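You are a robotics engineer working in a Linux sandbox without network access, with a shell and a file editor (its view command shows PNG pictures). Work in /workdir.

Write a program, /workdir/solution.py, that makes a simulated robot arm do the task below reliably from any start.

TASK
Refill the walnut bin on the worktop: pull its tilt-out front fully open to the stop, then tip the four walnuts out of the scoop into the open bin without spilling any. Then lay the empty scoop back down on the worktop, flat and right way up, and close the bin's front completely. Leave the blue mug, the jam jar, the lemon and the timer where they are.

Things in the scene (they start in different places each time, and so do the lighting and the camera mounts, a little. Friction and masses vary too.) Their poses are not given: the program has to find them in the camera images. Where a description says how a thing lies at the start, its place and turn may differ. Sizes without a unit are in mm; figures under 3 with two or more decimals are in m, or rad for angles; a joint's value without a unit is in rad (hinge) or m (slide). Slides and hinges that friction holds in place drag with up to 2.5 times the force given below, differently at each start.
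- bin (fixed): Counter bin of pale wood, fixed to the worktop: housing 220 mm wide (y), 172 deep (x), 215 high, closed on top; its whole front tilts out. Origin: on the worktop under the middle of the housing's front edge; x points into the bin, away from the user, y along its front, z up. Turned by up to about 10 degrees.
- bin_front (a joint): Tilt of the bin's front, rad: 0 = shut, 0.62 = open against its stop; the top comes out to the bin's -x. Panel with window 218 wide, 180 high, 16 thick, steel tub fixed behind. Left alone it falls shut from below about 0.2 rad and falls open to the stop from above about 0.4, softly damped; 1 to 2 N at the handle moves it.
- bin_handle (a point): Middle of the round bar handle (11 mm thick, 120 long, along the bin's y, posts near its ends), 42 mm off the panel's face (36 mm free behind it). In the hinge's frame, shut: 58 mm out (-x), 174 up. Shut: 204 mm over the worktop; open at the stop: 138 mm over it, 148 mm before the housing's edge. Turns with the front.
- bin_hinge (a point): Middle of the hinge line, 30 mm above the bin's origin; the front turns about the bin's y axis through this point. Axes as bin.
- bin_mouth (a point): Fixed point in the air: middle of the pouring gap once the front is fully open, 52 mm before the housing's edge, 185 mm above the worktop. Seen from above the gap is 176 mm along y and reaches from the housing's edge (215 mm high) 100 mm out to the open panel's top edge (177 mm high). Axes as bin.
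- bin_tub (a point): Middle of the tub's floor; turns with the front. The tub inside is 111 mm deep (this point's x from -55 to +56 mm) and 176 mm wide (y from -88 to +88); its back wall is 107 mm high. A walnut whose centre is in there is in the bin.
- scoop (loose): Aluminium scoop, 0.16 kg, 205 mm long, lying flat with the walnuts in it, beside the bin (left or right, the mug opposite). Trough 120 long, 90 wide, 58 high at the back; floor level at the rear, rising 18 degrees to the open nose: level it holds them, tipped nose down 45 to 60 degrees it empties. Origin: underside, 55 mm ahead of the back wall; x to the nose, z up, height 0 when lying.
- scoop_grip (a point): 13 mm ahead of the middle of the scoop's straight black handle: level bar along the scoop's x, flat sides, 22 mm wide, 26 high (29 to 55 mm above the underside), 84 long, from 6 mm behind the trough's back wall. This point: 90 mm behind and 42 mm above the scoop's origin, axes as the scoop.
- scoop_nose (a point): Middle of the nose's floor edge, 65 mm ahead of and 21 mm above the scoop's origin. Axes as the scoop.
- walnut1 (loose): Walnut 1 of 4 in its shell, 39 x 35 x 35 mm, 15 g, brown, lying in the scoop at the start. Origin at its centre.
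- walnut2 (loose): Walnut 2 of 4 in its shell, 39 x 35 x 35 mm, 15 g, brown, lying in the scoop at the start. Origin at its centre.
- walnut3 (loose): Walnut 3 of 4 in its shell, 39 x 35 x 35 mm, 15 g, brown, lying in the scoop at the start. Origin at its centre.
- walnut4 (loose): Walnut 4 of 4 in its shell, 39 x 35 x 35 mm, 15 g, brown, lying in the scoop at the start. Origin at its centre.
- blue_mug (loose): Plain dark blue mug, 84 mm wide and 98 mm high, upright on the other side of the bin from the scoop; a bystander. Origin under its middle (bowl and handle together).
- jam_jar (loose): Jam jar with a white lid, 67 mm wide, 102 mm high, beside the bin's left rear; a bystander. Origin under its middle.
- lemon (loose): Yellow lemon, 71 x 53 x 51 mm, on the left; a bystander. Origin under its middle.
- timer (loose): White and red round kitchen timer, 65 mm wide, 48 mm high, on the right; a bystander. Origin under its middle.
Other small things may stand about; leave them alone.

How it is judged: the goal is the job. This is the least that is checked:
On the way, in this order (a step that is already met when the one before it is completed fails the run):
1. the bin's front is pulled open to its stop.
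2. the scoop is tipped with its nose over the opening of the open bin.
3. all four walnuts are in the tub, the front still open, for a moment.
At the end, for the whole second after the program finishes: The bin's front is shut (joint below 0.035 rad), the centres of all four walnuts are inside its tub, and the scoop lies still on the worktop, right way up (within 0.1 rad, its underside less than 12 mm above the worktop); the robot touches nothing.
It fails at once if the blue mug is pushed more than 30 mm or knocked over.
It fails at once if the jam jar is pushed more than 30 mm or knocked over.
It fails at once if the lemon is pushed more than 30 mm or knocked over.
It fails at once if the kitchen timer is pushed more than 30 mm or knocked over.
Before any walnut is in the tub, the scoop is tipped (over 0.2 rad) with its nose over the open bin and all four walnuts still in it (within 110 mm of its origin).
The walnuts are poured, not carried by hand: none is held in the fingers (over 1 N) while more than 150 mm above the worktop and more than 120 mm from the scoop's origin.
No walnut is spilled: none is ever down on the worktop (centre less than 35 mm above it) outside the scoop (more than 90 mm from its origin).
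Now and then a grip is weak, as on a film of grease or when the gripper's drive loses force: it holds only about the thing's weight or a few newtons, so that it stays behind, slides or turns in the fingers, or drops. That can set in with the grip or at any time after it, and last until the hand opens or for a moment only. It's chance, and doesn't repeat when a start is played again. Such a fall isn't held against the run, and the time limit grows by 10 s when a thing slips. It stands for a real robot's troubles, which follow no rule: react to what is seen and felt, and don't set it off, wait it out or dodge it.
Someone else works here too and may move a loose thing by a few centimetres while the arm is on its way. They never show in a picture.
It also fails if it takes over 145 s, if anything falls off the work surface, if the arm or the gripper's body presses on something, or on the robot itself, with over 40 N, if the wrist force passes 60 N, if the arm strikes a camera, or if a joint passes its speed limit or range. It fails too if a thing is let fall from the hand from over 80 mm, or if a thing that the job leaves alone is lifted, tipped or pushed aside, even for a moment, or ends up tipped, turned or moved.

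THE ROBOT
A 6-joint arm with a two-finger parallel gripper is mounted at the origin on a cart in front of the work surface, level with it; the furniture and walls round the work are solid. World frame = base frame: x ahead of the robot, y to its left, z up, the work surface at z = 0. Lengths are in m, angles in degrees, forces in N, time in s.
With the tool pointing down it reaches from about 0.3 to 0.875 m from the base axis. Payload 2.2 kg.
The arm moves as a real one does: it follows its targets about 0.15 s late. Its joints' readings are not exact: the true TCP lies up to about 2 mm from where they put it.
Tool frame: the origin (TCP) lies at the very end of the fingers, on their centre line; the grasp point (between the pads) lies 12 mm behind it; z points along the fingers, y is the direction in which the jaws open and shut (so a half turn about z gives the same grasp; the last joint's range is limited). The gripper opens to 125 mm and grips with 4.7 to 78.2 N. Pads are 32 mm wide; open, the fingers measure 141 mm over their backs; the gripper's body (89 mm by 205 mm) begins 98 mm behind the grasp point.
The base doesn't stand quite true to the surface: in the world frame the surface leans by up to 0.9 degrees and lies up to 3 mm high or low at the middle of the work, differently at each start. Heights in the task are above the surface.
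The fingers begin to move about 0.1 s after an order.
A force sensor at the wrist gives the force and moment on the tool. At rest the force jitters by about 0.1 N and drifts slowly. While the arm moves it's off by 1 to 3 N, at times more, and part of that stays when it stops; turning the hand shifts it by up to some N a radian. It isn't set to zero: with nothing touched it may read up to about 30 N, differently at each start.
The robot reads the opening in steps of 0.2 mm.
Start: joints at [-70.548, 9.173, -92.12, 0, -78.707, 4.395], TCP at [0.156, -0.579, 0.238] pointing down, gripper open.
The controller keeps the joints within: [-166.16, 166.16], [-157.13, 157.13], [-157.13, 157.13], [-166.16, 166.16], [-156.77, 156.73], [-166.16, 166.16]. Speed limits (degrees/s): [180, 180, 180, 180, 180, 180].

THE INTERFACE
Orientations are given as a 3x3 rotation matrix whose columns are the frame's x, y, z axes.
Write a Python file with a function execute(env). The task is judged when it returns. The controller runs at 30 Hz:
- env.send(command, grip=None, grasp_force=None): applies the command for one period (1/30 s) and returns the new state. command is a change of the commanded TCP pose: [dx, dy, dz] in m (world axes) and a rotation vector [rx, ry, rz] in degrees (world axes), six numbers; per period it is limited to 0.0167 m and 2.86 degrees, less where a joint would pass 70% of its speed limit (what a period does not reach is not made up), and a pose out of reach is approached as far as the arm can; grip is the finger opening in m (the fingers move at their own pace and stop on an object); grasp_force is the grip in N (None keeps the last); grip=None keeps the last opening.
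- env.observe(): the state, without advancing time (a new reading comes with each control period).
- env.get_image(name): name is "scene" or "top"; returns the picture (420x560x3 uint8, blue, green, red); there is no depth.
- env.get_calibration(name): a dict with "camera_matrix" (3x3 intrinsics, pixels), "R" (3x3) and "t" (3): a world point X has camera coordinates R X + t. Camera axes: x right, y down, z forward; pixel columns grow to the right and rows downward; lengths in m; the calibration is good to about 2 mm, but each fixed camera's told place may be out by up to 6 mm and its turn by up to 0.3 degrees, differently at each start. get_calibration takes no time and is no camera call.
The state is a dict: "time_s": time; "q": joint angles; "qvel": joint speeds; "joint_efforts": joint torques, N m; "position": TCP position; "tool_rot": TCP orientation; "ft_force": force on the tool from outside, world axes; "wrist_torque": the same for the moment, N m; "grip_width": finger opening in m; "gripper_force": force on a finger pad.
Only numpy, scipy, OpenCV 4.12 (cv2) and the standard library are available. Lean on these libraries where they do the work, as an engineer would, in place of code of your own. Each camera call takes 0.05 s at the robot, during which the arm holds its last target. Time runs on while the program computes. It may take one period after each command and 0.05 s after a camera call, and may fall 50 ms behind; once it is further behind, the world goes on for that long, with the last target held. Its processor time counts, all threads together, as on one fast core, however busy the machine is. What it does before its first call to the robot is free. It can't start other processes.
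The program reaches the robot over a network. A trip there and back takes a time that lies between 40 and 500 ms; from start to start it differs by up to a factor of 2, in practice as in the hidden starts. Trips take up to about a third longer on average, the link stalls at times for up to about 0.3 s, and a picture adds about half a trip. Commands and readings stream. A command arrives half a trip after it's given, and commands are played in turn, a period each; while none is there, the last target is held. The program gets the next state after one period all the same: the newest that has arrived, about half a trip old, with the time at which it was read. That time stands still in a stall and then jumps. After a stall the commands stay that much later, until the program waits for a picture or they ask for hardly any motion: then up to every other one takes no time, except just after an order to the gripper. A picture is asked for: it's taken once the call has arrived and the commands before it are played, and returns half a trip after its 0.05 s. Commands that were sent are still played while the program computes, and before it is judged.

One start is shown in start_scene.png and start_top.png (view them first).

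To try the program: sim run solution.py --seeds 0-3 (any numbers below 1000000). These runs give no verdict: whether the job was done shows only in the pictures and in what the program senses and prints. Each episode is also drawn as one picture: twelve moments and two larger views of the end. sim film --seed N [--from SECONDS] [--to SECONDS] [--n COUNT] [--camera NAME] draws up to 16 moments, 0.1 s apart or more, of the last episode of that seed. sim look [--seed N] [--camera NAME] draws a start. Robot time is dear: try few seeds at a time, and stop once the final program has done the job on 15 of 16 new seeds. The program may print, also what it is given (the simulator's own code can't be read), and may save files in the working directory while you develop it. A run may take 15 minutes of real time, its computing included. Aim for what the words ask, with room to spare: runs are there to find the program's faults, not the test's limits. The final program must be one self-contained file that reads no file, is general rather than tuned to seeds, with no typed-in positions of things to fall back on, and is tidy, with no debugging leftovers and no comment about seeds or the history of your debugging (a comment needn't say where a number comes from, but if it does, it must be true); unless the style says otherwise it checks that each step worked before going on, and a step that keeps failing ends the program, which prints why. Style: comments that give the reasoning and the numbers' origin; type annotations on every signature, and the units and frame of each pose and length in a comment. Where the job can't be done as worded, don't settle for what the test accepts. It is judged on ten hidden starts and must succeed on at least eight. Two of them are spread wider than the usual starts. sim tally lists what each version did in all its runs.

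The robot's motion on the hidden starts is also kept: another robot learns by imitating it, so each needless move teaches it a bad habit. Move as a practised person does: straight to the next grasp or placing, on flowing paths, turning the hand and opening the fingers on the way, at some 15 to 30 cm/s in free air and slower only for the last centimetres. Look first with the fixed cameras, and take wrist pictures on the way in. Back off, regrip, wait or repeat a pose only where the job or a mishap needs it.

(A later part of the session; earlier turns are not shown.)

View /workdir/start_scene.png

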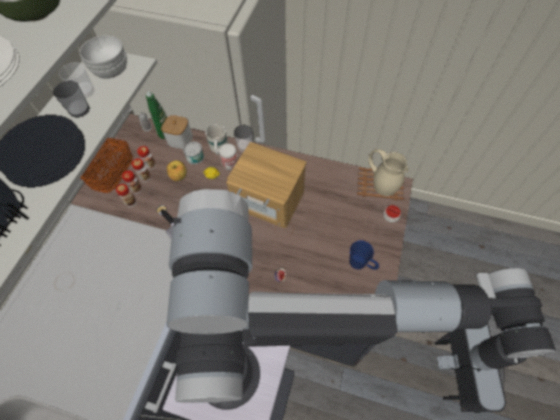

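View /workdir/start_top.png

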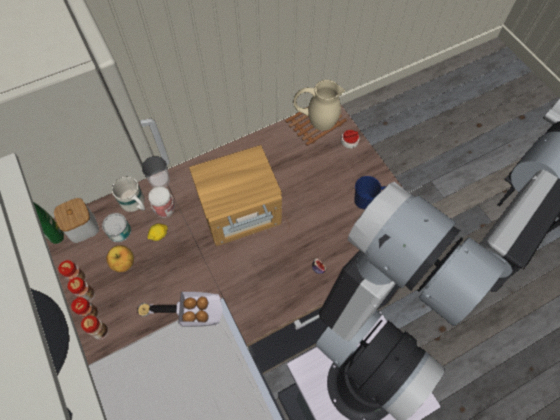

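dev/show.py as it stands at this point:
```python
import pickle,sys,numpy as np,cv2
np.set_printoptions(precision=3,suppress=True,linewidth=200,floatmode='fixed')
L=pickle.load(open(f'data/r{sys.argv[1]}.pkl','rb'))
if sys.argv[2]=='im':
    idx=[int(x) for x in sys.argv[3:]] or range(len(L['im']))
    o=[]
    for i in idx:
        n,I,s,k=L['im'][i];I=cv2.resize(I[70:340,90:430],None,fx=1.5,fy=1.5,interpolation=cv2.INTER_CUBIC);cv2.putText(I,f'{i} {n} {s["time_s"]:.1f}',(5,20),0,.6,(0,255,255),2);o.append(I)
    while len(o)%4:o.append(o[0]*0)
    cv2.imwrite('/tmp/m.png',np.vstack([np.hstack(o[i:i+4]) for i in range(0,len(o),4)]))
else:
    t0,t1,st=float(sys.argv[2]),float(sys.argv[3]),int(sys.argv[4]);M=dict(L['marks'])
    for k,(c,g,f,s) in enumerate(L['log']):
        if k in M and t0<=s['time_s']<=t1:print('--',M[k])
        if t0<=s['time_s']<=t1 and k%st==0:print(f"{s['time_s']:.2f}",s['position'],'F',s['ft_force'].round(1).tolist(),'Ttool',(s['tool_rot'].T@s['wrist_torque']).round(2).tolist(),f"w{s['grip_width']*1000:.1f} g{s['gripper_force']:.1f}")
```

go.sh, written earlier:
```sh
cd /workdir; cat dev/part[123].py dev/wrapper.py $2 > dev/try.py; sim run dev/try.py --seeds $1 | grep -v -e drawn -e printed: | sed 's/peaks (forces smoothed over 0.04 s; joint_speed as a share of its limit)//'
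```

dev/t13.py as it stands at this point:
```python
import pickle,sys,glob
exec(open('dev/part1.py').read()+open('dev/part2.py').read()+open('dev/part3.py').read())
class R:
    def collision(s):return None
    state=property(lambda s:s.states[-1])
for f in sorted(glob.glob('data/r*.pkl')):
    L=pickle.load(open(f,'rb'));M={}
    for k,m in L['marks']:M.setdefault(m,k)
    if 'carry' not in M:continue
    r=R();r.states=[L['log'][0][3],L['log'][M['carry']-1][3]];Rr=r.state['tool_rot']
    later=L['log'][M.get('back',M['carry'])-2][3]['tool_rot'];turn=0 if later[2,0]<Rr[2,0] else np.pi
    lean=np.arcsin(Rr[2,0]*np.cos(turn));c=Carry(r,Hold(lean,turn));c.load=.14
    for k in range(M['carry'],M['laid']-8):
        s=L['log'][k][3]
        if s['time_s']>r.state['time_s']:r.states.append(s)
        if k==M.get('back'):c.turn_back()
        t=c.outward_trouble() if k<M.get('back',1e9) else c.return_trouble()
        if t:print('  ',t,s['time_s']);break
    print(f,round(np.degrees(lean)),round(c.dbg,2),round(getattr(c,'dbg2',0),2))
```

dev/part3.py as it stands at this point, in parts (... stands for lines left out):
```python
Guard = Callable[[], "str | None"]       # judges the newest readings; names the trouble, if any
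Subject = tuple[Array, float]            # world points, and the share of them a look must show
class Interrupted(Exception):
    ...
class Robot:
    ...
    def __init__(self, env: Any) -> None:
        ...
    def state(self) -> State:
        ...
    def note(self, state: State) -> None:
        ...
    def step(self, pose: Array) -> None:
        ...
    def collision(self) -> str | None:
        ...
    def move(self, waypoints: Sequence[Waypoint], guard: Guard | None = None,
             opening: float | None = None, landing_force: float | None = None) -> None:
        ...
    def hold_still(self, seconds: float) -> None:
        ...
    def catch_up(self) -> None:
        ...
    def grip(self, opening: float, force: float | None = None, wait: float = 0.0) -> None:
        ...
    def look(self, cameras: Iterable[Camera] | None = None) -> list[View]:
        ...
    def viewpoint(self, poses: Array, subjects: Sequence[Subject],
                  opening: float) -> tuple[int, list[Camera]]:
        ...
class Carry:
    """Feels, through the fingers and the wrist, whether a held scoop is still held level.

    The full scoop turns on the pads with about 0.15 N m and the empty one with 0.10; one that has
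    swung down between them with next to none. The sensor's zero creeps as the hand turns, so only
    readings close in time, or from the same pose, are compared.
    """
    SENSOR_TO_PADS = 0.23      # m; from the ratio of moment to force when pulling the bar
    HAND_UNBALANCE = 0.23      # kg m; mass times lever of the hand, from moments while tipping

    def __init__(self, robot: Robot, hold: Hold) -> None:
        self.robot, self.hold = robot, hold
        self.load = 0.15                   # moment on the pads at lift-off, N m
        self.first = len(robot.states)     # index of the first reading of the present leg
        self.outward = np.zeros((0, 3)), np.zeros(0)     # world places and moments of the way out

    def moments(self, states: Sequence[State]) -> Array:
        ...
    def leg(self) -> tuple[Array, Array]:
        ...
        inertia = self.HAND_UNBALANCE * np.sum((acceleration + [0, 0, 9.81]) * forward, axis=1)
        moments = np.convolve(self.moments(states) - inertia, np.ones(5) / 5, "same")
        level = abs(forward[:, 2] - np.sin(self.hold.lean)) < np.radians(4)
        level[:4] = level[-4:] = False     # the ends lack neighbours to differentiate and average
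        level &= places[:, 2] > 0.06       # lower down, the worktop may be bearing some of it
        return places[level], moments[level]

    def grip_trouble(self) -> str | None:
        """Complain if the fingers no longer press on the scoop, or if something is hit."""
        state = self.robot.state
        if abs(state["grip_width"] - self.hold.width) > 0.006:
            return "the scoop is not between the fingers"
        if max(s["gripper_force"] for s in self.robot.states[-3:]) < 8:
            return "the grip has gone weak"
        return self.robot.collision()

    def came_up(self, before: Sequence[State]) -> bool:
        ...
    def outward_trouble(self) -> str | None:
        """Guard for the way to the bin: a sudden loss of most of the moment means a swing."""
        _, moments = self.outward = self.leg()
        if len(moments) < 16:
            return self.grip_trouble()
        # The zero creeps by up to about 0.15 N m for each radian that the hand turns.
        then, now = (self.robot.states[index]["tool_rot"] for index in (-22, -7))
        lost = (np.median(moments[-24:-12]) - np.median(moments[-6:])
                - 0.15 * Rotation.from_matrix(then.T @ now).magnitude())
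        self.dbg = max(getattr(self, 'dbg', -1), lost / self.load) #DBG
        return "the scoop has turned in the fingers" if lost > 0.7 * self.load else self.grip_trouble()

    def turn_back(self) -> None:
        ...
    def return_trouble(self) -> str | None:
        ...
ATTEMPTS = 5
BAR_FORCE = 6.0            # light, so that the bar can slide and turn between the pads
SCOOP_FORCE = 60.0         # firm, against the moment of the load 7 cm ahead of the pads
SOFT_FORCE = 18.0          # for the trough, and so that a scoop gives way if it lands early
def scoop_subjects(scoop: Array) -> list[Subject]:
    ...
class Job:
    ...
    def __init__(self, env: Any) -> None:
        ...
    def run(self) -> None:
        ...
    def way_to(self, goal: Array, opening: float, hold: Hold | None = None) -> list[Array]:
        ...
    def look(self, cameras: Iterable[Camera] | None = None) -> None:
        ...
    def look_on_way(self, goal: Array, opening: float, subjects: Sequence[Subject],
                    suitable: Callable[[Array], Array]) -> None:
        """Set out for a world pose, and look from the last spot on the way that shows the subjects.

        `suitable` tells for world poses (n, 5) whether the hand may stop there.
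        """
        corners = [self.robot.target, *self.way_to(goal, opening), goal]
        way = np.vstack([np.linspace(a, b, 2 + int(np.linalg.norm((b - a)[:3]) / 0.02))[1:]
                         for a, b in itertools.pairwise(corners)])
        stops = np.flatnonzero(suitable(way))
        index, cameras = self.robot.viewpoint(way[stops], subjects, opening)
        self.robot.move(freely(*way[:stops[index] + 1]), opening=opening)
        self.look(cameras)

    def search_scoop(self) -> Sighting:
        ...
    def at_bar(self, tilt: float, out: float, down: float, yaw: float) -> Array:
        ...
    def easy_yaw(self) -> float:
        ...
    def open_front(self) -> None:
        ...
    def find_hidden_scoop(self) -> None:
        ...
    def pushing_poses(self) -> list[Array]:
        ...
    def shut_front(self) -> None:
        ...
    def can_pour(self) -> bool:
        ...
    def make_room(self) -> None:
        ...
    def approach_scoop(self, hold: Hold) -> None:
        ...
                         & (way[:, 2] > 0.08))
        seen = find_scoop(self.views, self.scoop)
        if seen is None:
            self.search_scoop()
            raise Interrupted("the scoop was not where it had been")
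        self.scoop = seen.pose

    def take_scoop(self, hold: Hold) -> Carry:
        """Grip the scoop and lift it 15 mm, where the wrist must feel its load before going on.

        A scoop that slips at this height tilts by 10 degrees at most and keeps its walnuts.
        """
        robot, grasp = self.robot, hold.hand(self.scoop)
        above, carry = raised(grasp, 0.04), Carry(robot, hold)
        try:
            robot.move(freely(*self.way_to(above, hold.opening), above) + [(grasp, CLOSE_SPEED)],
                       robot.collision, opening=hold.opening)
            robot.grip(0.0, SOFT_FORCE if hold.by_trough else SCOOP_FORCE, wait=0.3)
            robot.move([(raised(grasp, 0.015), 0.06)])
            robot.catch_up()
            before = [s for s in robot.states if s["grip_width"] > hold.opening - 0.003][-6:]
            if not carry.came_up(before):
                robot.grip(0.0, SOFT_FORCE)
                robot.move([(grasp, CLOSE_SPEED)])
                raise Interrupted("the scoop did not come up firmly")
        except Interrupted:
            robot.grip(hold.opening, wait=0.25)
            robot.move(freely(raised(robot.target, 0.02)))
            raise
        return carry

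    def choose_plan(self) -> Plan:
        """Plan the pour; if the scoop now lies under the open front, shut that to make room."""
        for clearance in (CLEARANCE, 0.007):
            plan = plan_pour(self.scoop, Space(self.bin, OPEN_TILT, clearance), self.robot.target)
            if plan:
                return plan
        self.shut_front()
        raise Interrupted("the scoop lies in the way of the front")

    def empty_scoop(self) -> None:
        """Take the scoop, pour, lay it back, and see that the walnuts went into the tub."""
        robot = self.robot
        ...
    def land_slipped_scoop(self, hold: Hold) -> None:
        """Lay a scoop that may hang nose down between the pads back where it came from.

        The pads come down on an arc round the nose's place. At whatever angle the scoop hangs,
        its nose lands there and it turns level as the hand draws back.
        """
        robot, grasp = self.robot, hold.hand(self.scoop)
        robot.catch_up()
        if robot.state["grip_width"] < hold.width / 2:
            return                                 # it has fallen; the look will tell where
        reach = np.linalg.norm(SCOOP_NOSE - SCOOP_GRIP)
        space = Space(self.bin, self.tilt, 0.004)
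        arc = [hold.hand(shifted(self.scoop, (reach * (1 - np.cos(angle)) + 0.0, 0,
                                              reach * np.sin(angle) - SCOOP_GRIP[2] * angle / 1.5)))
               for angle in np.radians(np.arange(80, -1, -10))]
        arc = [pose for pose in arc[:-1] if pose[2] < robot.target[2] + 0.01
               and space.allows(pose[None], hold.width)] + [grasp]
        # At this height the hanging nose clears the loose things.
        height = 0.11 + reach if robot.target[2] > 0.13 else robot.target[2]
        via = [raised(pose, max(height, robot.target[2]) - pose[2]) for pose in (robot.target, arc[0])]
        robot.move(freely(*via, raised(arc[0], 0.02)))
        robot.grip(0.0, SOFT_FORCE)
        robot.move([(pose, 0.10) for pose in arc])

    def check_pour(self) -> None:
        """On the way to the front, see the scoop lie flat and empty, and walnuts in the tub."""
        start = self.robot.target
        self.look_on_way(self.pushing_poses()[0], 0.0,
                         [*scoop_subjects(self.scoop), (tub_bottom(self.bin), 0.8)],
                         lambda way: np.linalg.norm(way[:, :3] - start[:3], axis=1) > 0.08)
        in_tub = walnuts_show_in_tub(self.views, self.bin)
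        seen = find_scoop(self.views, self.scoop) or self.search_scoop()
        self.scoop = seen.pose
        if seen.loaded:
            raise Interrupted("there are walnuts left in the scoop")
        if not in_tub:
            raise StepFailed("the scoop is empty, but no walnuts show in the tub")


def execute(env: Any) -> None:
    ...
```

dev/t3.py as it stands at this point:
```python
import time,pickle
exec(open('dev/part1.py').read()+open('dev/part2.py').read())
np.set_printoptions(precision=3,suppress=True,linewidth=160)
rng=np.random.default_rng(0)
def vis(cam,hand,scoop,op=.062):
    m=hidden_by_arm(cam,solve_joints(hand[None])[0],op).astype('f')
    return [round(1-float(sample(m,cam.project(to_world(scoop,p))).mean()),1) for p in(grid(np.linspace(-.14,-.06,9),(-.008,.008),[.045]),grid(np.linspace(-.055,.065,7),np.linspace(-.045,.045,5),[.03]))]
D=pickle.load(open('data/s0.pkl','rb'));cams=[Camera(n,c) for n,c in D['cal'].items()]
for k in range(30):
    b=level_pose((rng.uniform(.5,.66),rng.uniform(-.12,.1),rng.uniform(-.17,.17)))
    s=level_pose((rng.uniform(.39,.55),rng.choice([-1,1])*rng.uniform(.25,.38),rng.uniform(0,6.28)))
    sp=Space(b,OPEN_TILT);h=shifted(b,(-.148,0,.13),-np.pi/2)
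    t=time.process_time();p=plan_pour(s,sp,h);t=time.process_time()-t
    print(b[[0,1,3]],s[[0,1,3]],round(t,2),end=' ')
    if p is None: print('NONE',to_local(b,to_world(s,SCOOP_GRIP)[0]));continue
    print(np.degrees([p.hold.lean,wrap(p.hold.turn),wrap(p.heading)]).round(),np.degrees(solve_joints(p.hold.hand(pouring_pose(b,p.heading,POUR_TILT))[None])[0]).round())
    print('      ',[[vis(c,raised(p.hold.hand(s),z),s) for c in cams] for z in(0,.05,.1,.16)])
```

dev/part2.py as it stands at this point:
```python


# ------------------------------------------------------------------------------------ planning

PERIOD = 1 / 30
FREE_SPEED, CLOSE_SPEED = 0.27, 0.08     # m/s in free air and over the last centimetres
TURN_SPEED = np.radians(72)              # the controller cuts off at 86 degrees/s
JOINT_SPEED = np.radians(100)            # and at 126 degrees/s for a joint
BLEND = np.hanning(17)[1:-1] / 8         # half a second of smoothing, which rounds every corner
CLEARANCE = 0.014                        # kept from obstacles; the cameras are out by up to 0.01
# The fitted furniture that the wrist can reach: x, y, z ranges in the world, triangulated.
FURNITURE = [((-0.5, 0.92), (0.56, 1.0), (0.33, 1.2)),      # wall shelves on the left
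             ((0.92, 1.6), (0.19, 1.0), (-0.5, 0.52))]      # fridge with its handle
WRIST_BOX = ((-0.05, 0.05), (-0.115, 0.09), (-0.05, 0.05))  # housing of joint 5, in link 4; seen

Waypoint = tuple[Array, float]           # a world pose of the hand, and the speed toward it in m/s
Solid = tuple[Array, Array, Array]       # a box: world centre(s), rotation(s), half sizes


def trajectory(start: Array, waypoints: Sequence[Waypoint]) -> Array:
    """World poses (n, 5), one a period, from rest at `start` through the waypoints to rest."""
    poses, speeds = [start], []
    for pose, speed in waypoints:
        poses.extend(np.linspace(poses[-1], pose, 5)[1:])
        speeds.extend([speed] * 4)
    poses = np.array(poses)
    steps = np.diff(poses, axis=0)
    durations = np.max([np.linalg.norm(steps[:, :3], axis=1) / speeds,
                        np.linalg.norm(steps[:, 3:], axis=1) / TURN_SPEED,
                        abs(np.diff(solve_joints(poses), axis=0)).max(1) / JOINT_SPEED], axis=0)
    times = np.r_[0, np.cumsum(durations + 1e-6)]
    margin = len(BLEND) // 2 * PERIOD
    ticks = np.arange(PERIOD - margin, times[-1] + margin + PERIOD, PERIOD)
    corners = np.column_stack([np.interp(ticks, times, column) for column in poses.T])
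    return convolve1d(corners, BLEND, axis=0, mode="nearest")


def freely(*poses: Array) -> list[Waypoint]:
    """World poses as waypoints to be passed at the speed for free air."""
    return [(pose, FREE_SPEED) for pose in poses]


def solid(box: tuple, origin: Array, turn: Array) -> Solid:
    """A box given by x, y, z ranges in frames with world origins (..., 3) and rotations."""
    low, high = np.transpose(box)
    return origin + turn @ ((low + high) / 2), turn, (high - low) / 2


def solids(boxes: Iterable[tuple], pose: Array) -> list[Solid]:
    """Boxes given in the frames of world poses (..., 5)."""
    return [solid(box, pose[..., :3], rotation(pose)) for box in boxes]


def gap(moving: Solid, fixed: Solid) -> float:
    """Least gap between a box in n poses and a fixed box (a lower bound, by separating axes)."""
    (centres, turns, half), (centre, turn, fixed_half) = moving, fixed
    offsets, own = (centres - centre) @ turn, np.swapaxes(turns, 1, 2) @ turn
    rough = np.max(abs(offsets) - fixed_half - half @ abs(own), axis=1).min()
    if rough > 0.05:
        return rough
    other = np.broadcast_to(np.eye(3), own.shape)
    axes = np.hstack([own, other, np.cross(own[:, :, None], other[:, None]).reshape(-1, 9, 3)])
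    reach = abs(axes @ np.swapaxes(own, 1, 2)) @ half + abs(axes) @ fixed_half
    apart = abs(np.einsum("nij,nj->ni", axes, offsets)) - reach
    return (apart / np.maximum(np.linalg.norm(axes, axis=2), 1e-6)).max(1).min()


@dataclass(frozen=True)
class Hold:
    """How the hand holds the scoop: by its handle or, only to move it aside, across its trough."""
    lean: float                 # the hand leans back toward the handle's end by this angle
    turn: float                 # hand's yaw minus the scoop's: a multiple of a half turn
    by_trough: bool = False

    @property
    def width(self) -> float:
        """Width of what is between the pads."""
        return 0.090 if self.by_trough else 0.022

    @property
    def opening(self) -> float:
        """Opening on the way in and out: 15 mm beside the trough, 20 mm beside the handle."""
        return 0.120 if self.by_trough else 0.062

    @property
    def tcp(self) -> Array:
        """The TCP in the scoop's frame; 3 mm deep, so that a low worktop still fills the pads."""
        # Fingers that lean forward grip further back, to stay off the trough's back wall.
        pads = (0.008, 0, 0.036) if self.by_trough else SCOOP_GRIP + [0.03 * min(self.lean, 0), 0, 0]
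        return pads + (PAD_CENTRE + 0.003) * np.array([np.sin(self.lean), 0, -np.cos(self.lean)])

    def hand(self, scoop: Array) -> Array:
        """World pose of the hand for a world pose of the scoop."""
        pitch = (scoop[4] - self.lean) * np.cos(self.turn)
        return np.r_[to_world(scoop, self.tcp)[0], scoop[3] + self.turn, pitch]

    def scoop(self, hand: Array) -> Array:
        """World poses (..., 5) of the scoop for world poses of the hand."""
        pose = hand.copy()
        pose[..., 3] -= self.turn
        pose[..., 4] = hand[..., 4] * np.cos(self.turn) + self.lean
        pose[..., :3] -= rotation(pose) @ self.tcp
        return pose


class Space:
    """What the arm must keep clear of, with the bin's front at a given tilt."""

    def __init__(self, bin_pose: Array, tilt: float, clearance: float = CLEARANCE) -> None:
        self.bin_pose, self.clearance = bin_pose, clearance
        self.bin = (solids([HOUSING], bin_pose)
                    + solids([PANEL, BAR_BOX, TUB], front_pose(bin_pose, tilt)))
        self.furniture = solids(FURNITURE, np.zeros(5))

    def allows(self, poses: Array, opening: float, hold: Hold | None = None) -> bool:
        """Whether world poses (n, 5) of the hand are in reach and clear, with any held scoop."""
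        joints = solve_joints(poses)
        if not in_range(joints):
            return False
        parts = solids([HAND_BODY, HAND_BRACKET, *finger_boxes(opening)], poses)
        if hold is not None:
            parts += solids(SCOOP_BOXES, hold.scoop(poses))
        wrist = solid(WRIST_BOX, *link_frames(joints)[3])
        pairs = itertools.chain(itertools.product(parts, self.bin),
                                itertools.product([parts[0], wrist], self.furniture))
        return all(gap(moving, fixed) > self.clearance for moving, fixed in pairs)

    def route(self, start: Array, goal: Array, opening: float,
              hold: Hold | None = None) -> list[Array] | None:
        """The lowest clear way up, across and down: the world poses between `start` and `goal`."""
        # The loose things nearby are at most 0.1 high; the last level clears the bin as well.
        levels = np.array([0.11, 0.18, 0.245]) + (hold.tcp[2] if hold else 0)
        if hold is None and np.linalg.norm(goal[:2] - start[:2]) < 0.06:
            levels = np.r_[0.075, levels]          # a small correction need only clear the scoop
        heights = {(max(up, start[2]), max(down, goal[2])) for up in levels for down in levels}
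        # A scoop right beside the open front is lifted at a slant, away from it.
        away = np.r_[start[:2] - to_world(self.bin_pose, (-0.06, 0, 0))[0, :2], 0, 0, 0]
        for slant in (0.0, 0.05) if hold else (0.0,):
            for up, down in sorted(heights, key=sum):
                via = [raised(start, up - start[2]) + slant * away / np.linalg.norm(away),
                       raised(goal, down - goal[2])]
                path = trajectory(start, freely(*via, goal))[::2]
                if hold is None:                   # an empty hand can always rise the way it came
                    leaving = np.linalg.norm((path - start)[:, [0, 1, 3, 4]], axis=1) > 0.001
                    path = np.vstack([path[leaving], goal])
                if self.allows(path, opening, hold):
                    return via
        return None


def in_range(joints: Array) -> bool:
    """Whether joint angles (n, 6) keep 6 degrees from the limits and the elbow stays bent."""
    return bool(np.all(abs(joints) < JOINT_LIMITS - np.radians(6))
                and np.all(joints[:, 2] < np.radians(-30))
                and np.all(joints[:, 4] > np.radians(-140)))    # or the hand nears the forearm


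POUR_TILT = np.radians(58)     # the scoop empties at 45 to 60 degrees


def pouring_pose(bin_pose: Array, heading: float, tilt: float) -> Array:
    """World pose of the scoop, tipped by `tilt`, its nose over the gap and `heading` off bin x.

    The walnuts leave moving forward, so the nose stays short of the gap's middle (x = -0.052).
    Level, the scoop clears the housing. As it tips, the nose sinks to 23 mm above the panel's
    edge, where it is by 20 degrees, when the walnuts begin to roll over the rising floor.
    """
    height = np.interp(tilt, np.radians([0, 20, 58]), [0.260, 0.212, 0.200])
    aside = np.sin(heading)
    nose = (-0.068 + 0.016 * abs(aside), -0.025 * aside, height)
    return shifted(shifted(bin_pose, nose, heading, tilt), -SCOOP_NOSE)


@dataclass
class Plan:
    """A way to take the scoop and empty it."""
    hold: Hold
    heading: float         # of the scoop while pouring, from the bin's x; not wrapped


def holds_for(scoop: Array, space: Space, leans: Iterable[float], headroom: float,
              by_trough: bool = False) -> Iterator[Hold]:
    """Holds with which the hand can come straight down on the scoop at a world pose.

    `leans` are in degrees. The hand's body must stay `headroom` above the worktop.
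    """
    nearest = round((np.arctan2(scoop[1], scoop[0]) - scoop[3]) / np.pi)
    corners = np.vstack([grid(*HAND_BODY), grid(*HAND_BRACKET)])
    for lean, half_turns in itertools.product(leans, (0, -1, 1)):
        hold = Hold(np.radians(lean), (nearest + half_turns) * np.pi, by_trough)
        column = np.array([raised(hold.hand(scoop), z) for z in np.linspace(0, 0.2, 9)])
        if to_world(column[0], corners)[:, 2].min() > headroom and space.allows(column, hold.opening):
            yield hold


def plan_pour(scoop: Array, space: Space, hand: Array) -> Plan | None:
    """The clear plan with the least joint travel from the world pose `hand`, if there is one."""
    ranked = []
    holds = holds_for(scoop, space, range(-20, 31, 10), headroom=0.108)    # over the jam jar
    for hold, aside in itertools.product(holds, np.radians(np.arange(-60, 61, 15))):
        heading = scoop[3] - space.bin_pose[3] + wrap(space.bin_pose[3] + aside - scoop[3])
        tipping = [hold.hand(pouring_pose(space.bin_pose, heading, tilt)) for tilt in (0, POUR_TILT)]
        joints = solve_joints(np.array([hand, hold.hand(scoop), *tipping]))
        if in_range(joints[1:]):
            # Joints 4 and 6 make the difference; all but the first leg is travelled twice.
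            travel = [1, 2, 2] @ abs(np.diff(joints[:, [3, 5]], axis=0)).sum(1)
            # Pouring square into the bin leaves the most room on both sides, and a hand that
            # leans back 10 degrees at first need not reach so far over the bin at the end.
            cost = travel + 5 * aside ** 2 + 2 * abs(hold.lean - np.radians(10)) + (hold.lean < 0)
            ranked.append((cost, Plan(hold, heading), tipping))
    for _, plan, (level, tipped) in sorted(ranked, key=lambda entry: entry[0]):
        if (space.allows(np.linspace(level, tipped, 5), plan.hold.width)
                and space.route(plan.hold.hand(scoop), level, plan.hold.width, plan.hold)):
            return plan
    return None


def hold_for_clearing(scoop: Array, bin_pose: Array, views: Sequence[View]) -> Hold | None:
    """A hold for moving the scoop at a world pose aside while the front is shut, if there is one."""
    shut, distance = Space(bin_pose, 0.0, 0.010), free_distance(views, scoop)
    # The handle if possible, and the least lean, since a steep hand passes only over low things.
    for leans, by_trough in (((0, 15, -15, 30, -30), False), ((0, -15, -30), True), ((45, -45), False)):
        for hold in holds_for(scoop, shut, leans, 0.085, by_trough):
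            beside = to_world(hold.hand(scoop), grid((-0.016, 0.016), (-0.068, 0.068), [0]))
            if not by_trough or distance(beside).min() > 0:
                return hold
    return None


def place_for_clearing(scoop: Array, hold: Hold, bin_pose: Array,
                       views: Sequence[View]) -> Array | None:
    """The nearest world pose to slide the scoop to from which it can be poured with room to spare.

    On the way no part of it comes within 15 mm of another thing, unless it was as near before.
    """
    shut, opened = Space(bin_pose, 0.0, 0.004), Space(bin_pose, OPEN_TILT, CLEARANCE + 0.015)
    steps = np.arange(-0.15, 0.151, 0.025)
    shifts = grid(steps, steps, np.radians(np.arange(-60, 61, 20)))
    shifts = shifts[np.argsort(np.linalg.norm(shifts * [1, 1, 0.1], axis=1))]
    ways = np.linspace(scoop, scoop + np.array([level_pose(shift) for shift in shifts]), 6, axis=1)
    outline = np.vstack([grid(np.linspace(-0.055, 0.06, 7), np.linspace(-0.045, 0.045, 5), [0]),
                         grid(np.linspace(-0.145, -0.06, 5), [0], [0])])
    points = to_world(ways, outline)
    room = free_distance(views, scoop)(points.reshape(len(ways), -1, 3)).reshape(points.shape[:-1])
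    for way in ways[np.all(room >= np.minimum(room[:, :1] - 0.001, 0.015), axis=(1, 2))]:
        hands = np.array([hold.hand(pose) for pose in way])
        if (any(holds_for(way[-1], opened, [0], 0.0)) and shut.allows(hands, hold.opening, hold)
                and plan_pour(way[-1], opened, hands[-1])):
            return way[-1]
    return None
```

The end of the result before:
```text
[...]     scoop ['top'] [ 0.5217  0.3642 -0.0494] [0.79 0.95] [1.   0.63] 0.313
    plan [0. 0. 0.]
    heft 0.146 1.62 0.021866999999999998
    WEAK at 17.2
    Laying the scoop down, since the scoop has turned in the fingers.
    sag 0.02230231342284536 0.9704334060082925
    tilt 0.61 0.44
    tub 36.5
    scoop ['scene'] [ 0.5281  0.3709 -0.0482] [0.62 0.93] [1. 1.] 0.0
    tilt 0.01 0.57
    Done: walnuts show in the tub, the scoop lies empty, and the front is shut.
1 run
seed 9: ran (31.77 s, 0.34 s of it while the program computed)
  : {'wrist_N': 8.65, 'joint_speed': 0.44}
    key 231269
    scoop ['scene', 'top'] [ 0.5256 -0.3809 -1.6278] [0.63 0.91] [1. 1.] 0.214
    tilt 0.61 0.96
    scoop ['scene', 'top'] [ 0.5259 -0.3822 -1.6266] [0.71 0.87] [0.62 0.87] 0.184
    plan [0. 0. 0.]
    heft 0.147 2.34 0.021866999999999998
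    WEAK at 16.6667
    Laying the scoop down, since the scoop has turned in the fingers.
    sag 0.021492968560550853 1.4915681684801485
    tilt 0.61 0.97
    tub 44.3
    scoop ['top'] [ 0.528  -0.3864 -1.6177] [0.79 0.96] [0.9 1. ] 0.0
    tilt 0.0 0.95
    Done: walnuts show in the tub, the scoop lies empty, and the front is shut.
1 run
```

```bash
cd /workdir; sim film --seed 9 --from 16.5 --to 25.5 --n 16 --camera scene | cut -d' ' -f2 | xargs -I{} cp {} /tmp/f.png; python3 dev/show.py 231269 16.5 26 8
```

View /tmp/f.png

```text
-- back
16.73 [0.463 0.023 0.335] F [-5.9, 0.6, -8.7] Ttool [-0.12, 1.76, 0.04] w21.9 g60.0
17.00 [0.463 0.022 0.335] F [-5.7, 0.3, -9.0] Ttool [-0.11, 1.81, 0.03] w21.9 g60.0
17.27 [0.462 0.022 0.332] F [-4.5, 0.9, -9.3] Ttool [-0.12, 1.86, 0.04] w22.1 g4.7
17.53 [0.439 0.020 0.318] F [-4.4, -0.6, -8.6] Ttool [-0.15, 1.58, 0.01] w22.1 g4.7
17.80 [0.406 0.017 0.292] F [-5.5, 0.5, -8.5] Ttool [-0.1, 1.0, -0.01] w22.1 g4.7
18.07 [0.387 0.014 0.274] F [-6.4, 0.0, -7.5] Ttool [-0.06, 0.23, -0.05] w22.1 g4.7
18.33 [ 0.399 -0.018  0.257] F [-6.8, 0.8, -4.7] Ttool [0.04, 0.19, -0.11] w22.1 g4.7
18.60 [ 0.426 -0.076  0.230] F [-5.1, 0.6, -4.6] Ttool [0.14, -0.04, -0.18] w22.1 g4.7
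18.87 [ 0.454 -0.136  0.204] F [-4.0, 1.9, -6.5] Ttool [-0.05, 0.04, -0.07] w22.1 g4.7
19.13 [ 0.471 -0.175  0.187] F [-4.6, -2.7, -7.9] Ttool [-0.12, 0.11, -0.06] w22.1 g4.7
19.40 [ 0.476 -0.177  0.186] F [-3.9, -2.0, -7.2] Ttool [-0.06, 0.03, -0.07] w22.1 g4.7
19.67 [ 0.477 -0.178  0.185] F [-3.9, -2.0, -7.1] Ttool [-0.05, 0.02, -0.06] w22.1 g4.7
19.93 [ 0.476 -0.178  0.194] F [-3.9, -2.4, -9.8] Ttool [-0.08, -0.01, -0.07] w22.1 g4.7
20.20 [ 0.480 -0.185  0.248] F [-2.8, -0.5, -5.7] Ttool [0.02, -0.15, -0.07] w22.1 g4.7
20.47 [ 0.490 -0.236  0.268] F [-1.3, -1.9, -5.6] Ttool [-0.05, -0.04, -0.06] w22.1 g4.7
20.73 [ 0.503 -0.307  0.268] F [-4.2, -3.1, -6.9] Ttool [-0.05, 0.01, -0.04] w22.1 g4.7
21.00 [ 0.516 -0.377  0.266] F [-4.4, -5.1, -7.6] Ttool [-0.04, 0.07, -0.02] w22.1 g4.7
21.27 [ 0.523 -0.419  0.236] F [-4.2, -4.5, -7.1] Ttool [-0.04, 0.12, -0.01] w22.1 g4.7
21.53 [ 0.523 -0.421  0.177] F [-5.3, -3.8, -9.6] Ttool [-0.07, -0.02, -0.01] w22.1 g4.7
21.80 [ 0.524 -0.422  0.164] F [-4.3, -3.4, -6.7] Ttool [-0.05, 0.02, -0.01] w22.1 g4.7
22.07 [ 0.524 -0.422  0.157] F [-4.1, -4.0, -6.4] Ttool [-0.04, 0.01, -0.01] w22.1 g4.7
22.33 [ 0.522 -0.411  0.141] F [-6.0, -3.6, -8.1] Ttool [-0.07, 0.03, -0.0] w22.1 g4.7
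22.60 [ 0.526 -0.386  0.138] F [-3.6, -3.0, -7.3] Ttool [-0.05, -0.01, -0.01] w22.1 g4.7
22.87 [ 0.527 -0.361  0.129] F [-4.5, -3.6, -7.5] Ttool [-0.05, -0.02, -0.01] w22.1 g4.7
23.13 [ 0.528 -0.339  0.115] F [-5.2, -4.9, -6.7] Ttool [-0.04, -0.01, -0.01] w22.1 g4.7
23.40 [ 0.530 -0.320  0.097] F [-4.6, -3.5, -6.3] Ttool [-0.12, 0.09, -0.0] w22.1 g4.7
23.67 [ 0.531 -0.305  0.076] F [-3.7, -2.3, -5.8] Ttool [-0.08, 0.07, -0.02] w22.1 g4.7
23.93 [ 0.531 -0.296  0.050] F [-3.7, -3.0, -5.2] Ttool [-0.12, 0.01, 0.01] w22.1 g4.7
24.20 [ 0.530 -0.293  0.030] F [-4.0, -2.8, -3.0] Ttool [-0.1, -0.07, -0.01] w22.1 g4.5
-- laid
24.47 [ 0.531 -0.293  0.027] F [-3.7, -3.8, -6.4] Ttool [-0.05, 0.07, -0.02] w37.0 g0.0
24.73 [ 0.531 -0.293  0.027] F [-4.0, -3.6, -5.5] Ttool [-0.04, 0.05, -0.02] w61.9 g0.0
25.00 [ 0.529 -0.291  0.053] F [-4.6, -3.3, -6.2] Ttool [-0.03, 0.07, -0.01] w62.1 g0.0
25.27 [ 0.528 -0.275  0.109] F [-4.4, -5.9, -5.1] Ttool [0.04, 0.21, -0.0] w38.6 g0.0
25.53 [ 0.507 -0.215  0.130] F [-4.9, -2.5, -6.5] Ttool [-0.06, 0.06, -0.0] w0.4 g0.0
25.80 [ 0.484 -0.148  0.146] F [-5.5, -4.6, -6.5] Ttool [-0.05, 0.05, 0.0] w0.4 g0.0
```

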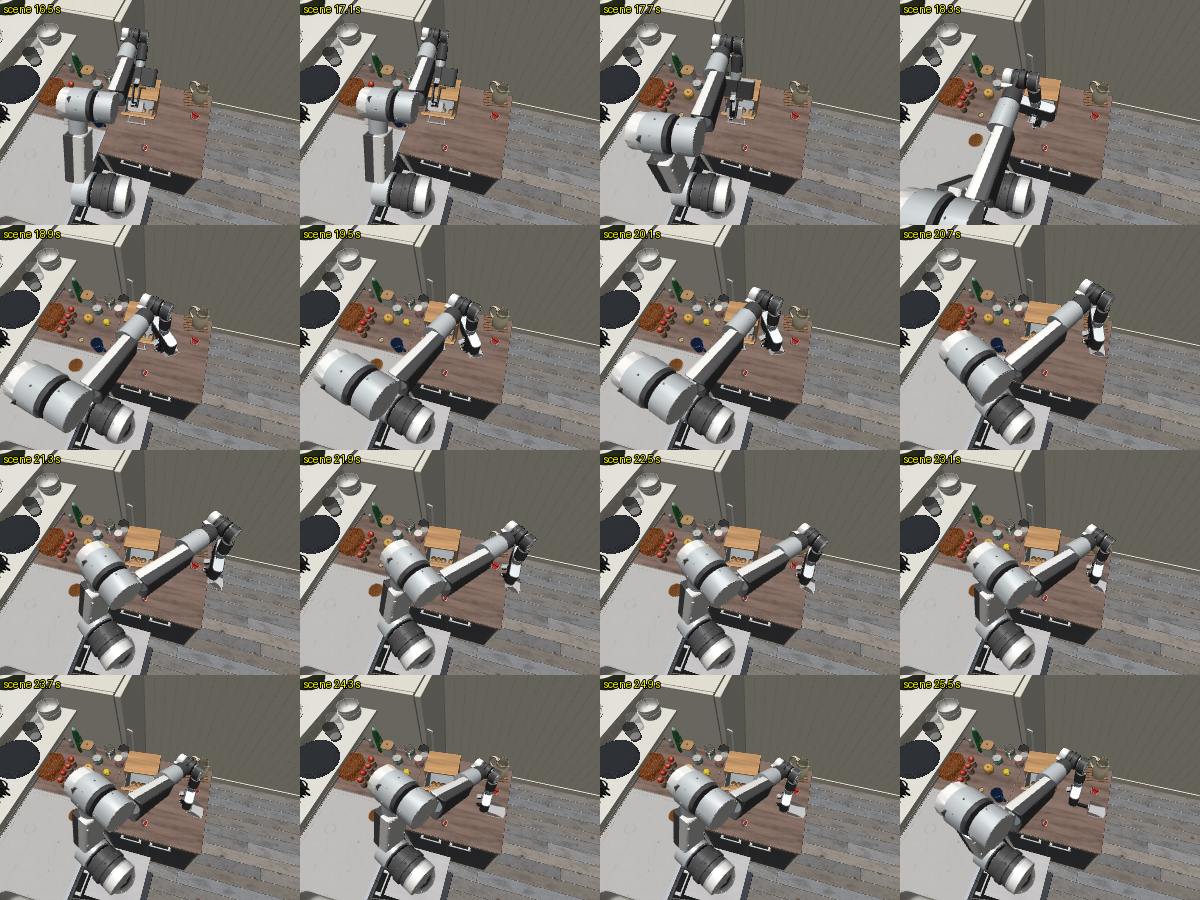

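```bash
cd /workdir; python3 - <<'E'
s=open('dev/part3.py').read()
a=s.index("    def take_scoop(");b=s.index("    def choose_plan(")
s=s[:a]+'''    def take_scoop(self, hold: Hold) -> Carry:
        """Grip the scoop and lift it 15 mm, where the wrist must feel its load before going on.

        A scoop that slips at this height tilts by 10 degrees at most and keeps its walnuts, so
        it is set down again and gripped afresh.
        """
        robot, grasp = self.robot, hold.hand(self.scoop)
        above, carry = raised(grasp, 0.04), Carry(robot, hold)
        try:
            robot.move(freely(*self.way_to(above, hold.opening), above) + [(grasp, CLOSE_SPEED)],
                       robot.collision, opening=hold.opening)
            # If a fresh grip feels as light as the first, the scoop may simply be a light one.
            for share in (0.6, 0.4, 0.4):
                robot.grip(0.0, SOFT_FORCE if hold.by_trough else SCOOP_FORCE, wait=0.3)
                robot.move([(raised(grasp, 0.015), 0.06)])
                robot.catch_up()
                if not carry.between_fingers():
                    raise Interrupted("the scoop was not between the fingers")
                if carry.came_up(share):
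                    return carry
                print("Gripping afresh, since the scoop did not come up firmly.")
                robot.grip(0.0, SOFT_FORCE)
                robot.move([(grasp, CLOSE_SPEED)])
                robot.grip(hold.opening, wait=0.4)
            raise Interrupted("the scoop would not come up firmly")
        except Interrupted:
            robot.grip(hold.opening)
            robot.move([(raised(robot.target, 0.03), CLOSE_SPEED), (raised(grasp, 0.18), FREE_SPEED)])
            raise

'''+s[b:]
a=s.index("    def grip_trouble(");b=s.index("        _, moments = self.outward")
s=s[:a]+'''    def between_fingers(self) -> bool:
        """Whether the opening is that of the part of the scoop that is to be held."""
        return abs(self.robot.state["grip_width"] - self.hold.width) < 0.006

    def grip_trouble(self) -> str | None:
        """Complain if the fingers no longer press on the scoop, or if something is hit."""
        if not self.between_fingers():
            return "the scoop has left the fingers"
        if max(s["gripper_force"] for s in self.robot.states[-3:]) < 8:
            return "the grip has gone weak"
        return self.robot.collision()

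    def came_up(self, share: float) -> bool:
        """Whether, just after lifting, the hand bears at least this share of the usual load."""
        now = self.robot.states[-4:]
        before = [s for s in self.robot.states if s["grip_width"] > self.hold.width + 0.02][-6:]
        weight = (np.mean([s["ft_force"][2] for s in before])
                  - np.mean([s["ft_force"][2] for s in now]))
        moment = (self.moments(now).mean() - self.moments(before).mean()
                  - weight * self.SENSOR_TO_PADS * np.sin(self.hold.lean))
        print('heft', round(moment, 3), round(weight, 2), self.robot.state['grip_width']) #DBG
        self.load, self.first = max(moment, 0.12), len(self.robot.states)
        # Across the trough the pads are near the balance point, so only the weight tells.
        borne = weight / self.USUAL_WEIGHT if self.hold.by_trough else moment / self.USUAL_MOMENT
        return borne > share and not self.grip_trouble()

    def outward_trouble(self) -> str | None:
        """Guard for the way to the bin: a sudden loss of most of the moment means a swing."""
        if self.hold.scoop(self.robot.target)[4] > np.radians(10):
            # The nose is over the gap, the best place for the walnuts however the scoop is held.
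            self.outward = self.leg()
            return self.robot.collision()
'''+s[b:]
s=s.replace('''    SENSOR_TO_PADS = 0.23 ''','''    USUAL_WEIGHT, USUAL_MOMENT = 1.8, 0.145      # N and N m, as the wrist reads them at lift-off
    SENSOR_TO_PADS = 0.23 ''').replace("self.load = 0.15                   # moment","self.load = self.USUAL_MOMENT      # moment")
s=s.replace('''        stops = np.flatnonzero(suitable(way))
''','''        way = np.vstack([self.robot.target, way])
        stops = np.flatnonzero(suitable(way)) if suitable(way).any() else [0]
''').replace('''        self.robot.move(freely(*way[:stops[index] + 1]), opening=opening)
''','''        if stops[index] > 0:
            self.robot.move(freely(*way[1:stops[index] + 1]), opening=opening)
''')
a=s.index("        reach = np.linalg.norm(SCOOP_NOSE");b=s.index("    def check_pour(")
s=s[:a]+'''        reach = np.linalg.norm(SCOOP_NOSE - SCOOP_GRIP)
        # The nose lands on the worktop, which is as far below the pads as they lie high at rest.
        arc = [hold.hand(shifted(self.scoop, (reach * (1 - np.cos(angle)), 0,
                                              reach * np.sin(angle) - SCOOP_GRIP[2] * angle / 1.5)))
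               for angle in np.radians(np.arange(80, 0, -10))]
        space = Space(self.bin, self.tilt, 0.004)
        arc = [pose for pose in arc if pose[2] < robot.target[2] + 0.01
               and space.allows(pose[None], hold.width, hold)] + [grasp]
        # First lift the hanging nose over the bin or the loose things, unless it is nearly home.
        height = robot.target[2]
        if np.linalg.norm(robot.target[:2] - grasp[:2]) > 0.03:
            height = max(height, reach + (0.21 if height > 0.25 else 0.11))
        via = [raised(pose, height - pose[2]) for pose in (robot.target, arc[0])]
        robot.move(freely(*via, arc[0]) + [(pose, 0.10) for pose in arc[1:]], landing_force=SOFT_FORCE)

'''+s[b:]
s=s.replace('''            return                                 # it has fallen; the look will tell where
''','''            return                                 # it has fallen; the look will tell where
        robot.grip(0.0, 2 * SOFT_FORCE)            # holds it, yet lets it turn on landing
''')
open('dev/part3.py','w').write(s)
s=open('dev/part2.py').read()
s=s.replace("np.array([0.11, 0.18, 0.245])","np.array([0.12, 0.18, 0.245])").replace("np.r_[0.075, levels]","np.r_[0.085, levels]")
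s=s.replace('''    shut, distance = Space(bin_pose, 0.0, 0.010), free_distance(views, scoop)
    # The handle if possible, and the least lean, since a steep hand passes only over low things.
    for leans, by_trough in (((0, 15, -15, 30, -30), False), ((0, -15, -30), True), ((45, -45), False)):
        for hold in holds_for(scoop, shut, leans, 0.085, by_trough):
''','''    distance = free_distance(views, scoop)
    # The handle if possible, and the least lean, since a steep hand passes only over low things.
    choices = ((0, 15, -15, 30, -30), False), ((0, -15, -30), True), ((45, -45), False)
    for clearance, (leans, by_trough) in itertools.product((0.010, 0.005), choices):
        for hold in holds_for(scoop, Space(bin_pose, 0.0, clearance), leans, 0.085, by_trough):
''')
s=s.replace("    shut, opened = Space(bin_pose, 0.0, 0.004), Space(bin_pose, OPEN_TILT, CLEARANCE + 0.015)\n","")
s=s.replace('''    for way in ways[np.all(room >= np.minimum(room[:, :1] - 0.001, 0.015), axis=(1, 2))]:
''','''    ways = ways[np.all(room >= np.minimum(room[:, :1] - 0.001, 0.015), axis=(1, 2))]
    shut = Space(bin_pose, 0.0, 0.003)
    for spare, way in itertools.product((0.015, 0.002), ways):
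        opened = Space(bin_pose, OPEN_TILT, CLEARANCE + spare)
''')
open('dev/part2.py','w').write(s)
E
sed "s/= MODE/= 'lift'/" dev/inj.py > /tmp/inj.py; sh dev/go.sh 1 /tmp/inj.py; sh dev/go.sh 18,145,166,169,170,183
```

```text
seed 1: ran (32.0 s, 0.38 s of it while the program computed)
  : {'wrist_N': 11.08, 'joint_speed': 0.45}
    key 257669
    scoop ['scene', 'top'] [0.5232 0.2958 0.1434] [0.81 0.95] [1. 1.] 0.264
    tilt 0.61 0.89
    scoop ['top'] [0.522  0.2969 0.1534] [0.81 0.94] [1.   0.59] 0.29
    plan [  0.   0. -15.]
    WEAK at 11.15
    heft 0.061 0.88 0.022064
    Gripping afresh, since the scoop did not come up firmly.
    heft 0.159 2.07 0.021866999999999998
    sag 0.08477463577801608 0.3593332684015743
    tilt 0.61 0.91
    tub 28.0
    scoop ['scene', 'top'] [0.5213 0.3012 0.161 ] [0.79 0.95] [1. 1.] 0.0
    tilt 0.0 0.98
    Done: walnuts show in the tub, the scoop lies empty, and the front is shut.
1 run
seed 18: ran (31.39 s, 0.54 s of it while the program computed)
  : {'wrist_N': 9.98, 'joint_speed': 0.47}
    key 240441
    scoop ['scene', 'top'] [0.7375 0.4393 2.503 ] [-0.66  0.29] [1. 1.] 0.144
    tilt 0.01 0.56
    scoop ['scene'] [ 0.4556 -0.3586  2.9009] [0.36 0.92] [1. 1.] 0.228
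    tilt 0.6 0.79
    scoop ['scene', 'top'] [ 0.4555 -0.3586  2.9049] [0.23 0.91] [0.58 1.  ] 0.232
    plan [   0. -180.  -15.]
    heft 0.12 1.48 0.021866999999999998
    sag 0.0019850072214679625 0.46508301688553205
    tilt 0.6 0.08
    tub 36.3
    scoop ['scene'] [ 0.4564 -0.3539  2.8954] [0.38 0.97] [1. 1.] 0.0
    tilt 0.01 0.29
    Done: walnuts show in the tub, the scoop lies empty, and the front is shut.
seed 145: ran (29.48 s, 0.39 s of it while the program computed)
  : {'wrist_N': 18.67, 'joint_speed': 0.43}
    key 223380
    scoop ['scene', 'top'] [ 0.5539  0.3464 -1.3526] [0.74 0.93] [1. 1.] 0.266
    tilt 0.61 0.72
    scoop ['scene'] [ 0.5553  0.3489 -1.3141] [0.38 0.91] [0.59 1.  ] 0.209
    plan [-10.   0.   0.]
    heft 0.128 1.71 0.021866999999999998
    sag 0.15340999710950415 0.4455886306235169
    tilt 0.61 0.72
    tub 44.4
    scoop ['scene'] [ 0.5531  0.3484 -1.2767] [0.48 0.92] [1.   0.94] 0.0
    tilt 0.0 0.73
    Done: walnuts show in the tub, the scoop lies empty, and the front is shut.
seed 166: ran (31.98 s, 0.53 s of it while the program computed)
  : {'wrist_N': 18.12, 'joint_speed': 0.52}
    key 239266
    scoop ['scene', 'top'] [ 0.516  -0.2297 -0.9546] [0.57 0.91] [1. 1.] 0.197
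    tilt 0.0 0.97
    scoop ['top'] [ 0.5151 -0.2316 -0.9539] [0.7  0.95] [1.   0.68] 0.305
    clear Hold(lean=np.float64(0.0), turn=0.0, by_trough=False) [-0.025   0.025   0.      0.6981  0.    ]
    heft 0.14 2.37 0.021866999999999998
    tilt 0.61 0.92
    scoop ['scene', 'top'] [ 0.4867 -0.2078 -0.2687] [0.61 0.92] [0.99 0.6 ] 0.17
    plan [10.  0. 15.]
    heft 0.162 1.75 0.021866999999999998
    sag 0.07538883454261688 0.32915354865443214
    tilt 0.6 0.12
    tub 27.8
    scoop ['scene'] [ 0.4856 -0.2093 -0.2748] [0.6  0.93] [1. 1.] 0.0
    tilt 0.0 0.35
    Done: walnuts show in the tub, the scoop lies empty, and the front is shut.
seed 169: ran (13.02 s, 0.55 s of it while the program computed)
  : {'wrist_N': 2.69, 'joint_speed': 0.26}
    key 226496
    scoop ['scene', 'top'] [0.5687 0.3496 2.5474] [0.46 0.89] [1. 1.] 0.264
    tilt -0.01 0.58
    scoop ['scene'] [0.5706 0.3528 2.5326] [0.38 0.69] [0.82 0.99] 0.167
    clear Hold(lean=np.float64(-0.5235987755982988), turn=-3.141592653589793, by_trough=False) [-0.025   0.025   0.     -0.3491  0.    ]
    heft 0.102 1.54 0.021866999999999998
    Stopped: there is no clear way for the arm.
seed 170: ran (36.44 s, 0.53 s of it while the program computed)
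  : {'wrist_N': 10.89, 'joint_speed': 0.44}
    key 234717
    scoop ['scene', 'top'] [ 0.4579 -0.2198 -1.2264] [0.71 0.94] [1.   0.79] 0.241
    tilt 0.0 0.92
    scoop ['scene', 'top'] [ 0.4604 -0.2201 -1.2144] [0.75 0.92] [0.7  0.71] 0.157
    clear Hold(lean=np.float64(0.0), turn=0.0, by_trough=False) [ 0.15   -0.1     0.      0.3491  0.    ]
    heft 0.123 1.81 0.021866999999999998
    tilt 0.6 0.61
    scoop ['scene'] [ 0.6124 -0.3178 -0.8584] [0.61 0.93] [0.83 0.55] 0.145
    plan [  0.   0. -15.]
    heft 0.128 1.49 0.021866999999999998
    sag 0.040632454391624065 0.39142794536445147
    tilt 0.61 0.95
    tub 37.2
    scoop ['scene', 'top'] [ 0.6147 -0.3164 -0.8575] [0.53 0.94] [1. 1.] 0.0
    tilt 0.0 0.58
    Done: walnuts show in the tub, the scoop lies empty, and the front is shut.
seed 183: stopped at 29.53 s: the force at the wrist passed 60 N (29.53 s, 0.64 s of it while the program computed)
  : {'wrist_N': 62.43, 'joint_speed': 0.47}
    key 217679
    scoop ['scene', 'top'] [ 0.3408  0.3833 -2.1311] [0.48 0.99] [1. 1.] 0.278
    tilt 0.6 0.82
    scoop ['scene'] [ 0.3374  0.3624 -1.3699] [0.72 0.98] [0.43 1.  ] 0.222
    plan [ -10. -180.  -15.]
    Trying again, since the scoop was not between the fingers.
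    tilt 0.6 0.82
    scoop ['scene'] [ 0.3362  0.3628 -1.0273] [0.92 0.99] [0.38 0.99] 0.22
    plan [ -10. -180.  -15.]
    Trying again, since the scoop was not between the fingers.
    tilt 0.61 0.95
    scoop ['scene', 'top'] [ 0.1834  0.2806 -2.2365] [-0.27  1.  ] [1.   0.71] 0.0
    tilt 0.61 0.81
    scoop ['scene', 'top'] [ 0.3464  0.3702 -1.943 ] [0.59 0.99] [1. 1.] 0.299
    Trying again, since the scoop was not where it had been.
    tilt 0.6 0.82
    scoop ['scene'] [ 0.344   0.3569 -1.5316] [0.74 1.  ] [0.51 1.  ] 0.224
    plan [ -10. -180.  -15.]
6 run
```

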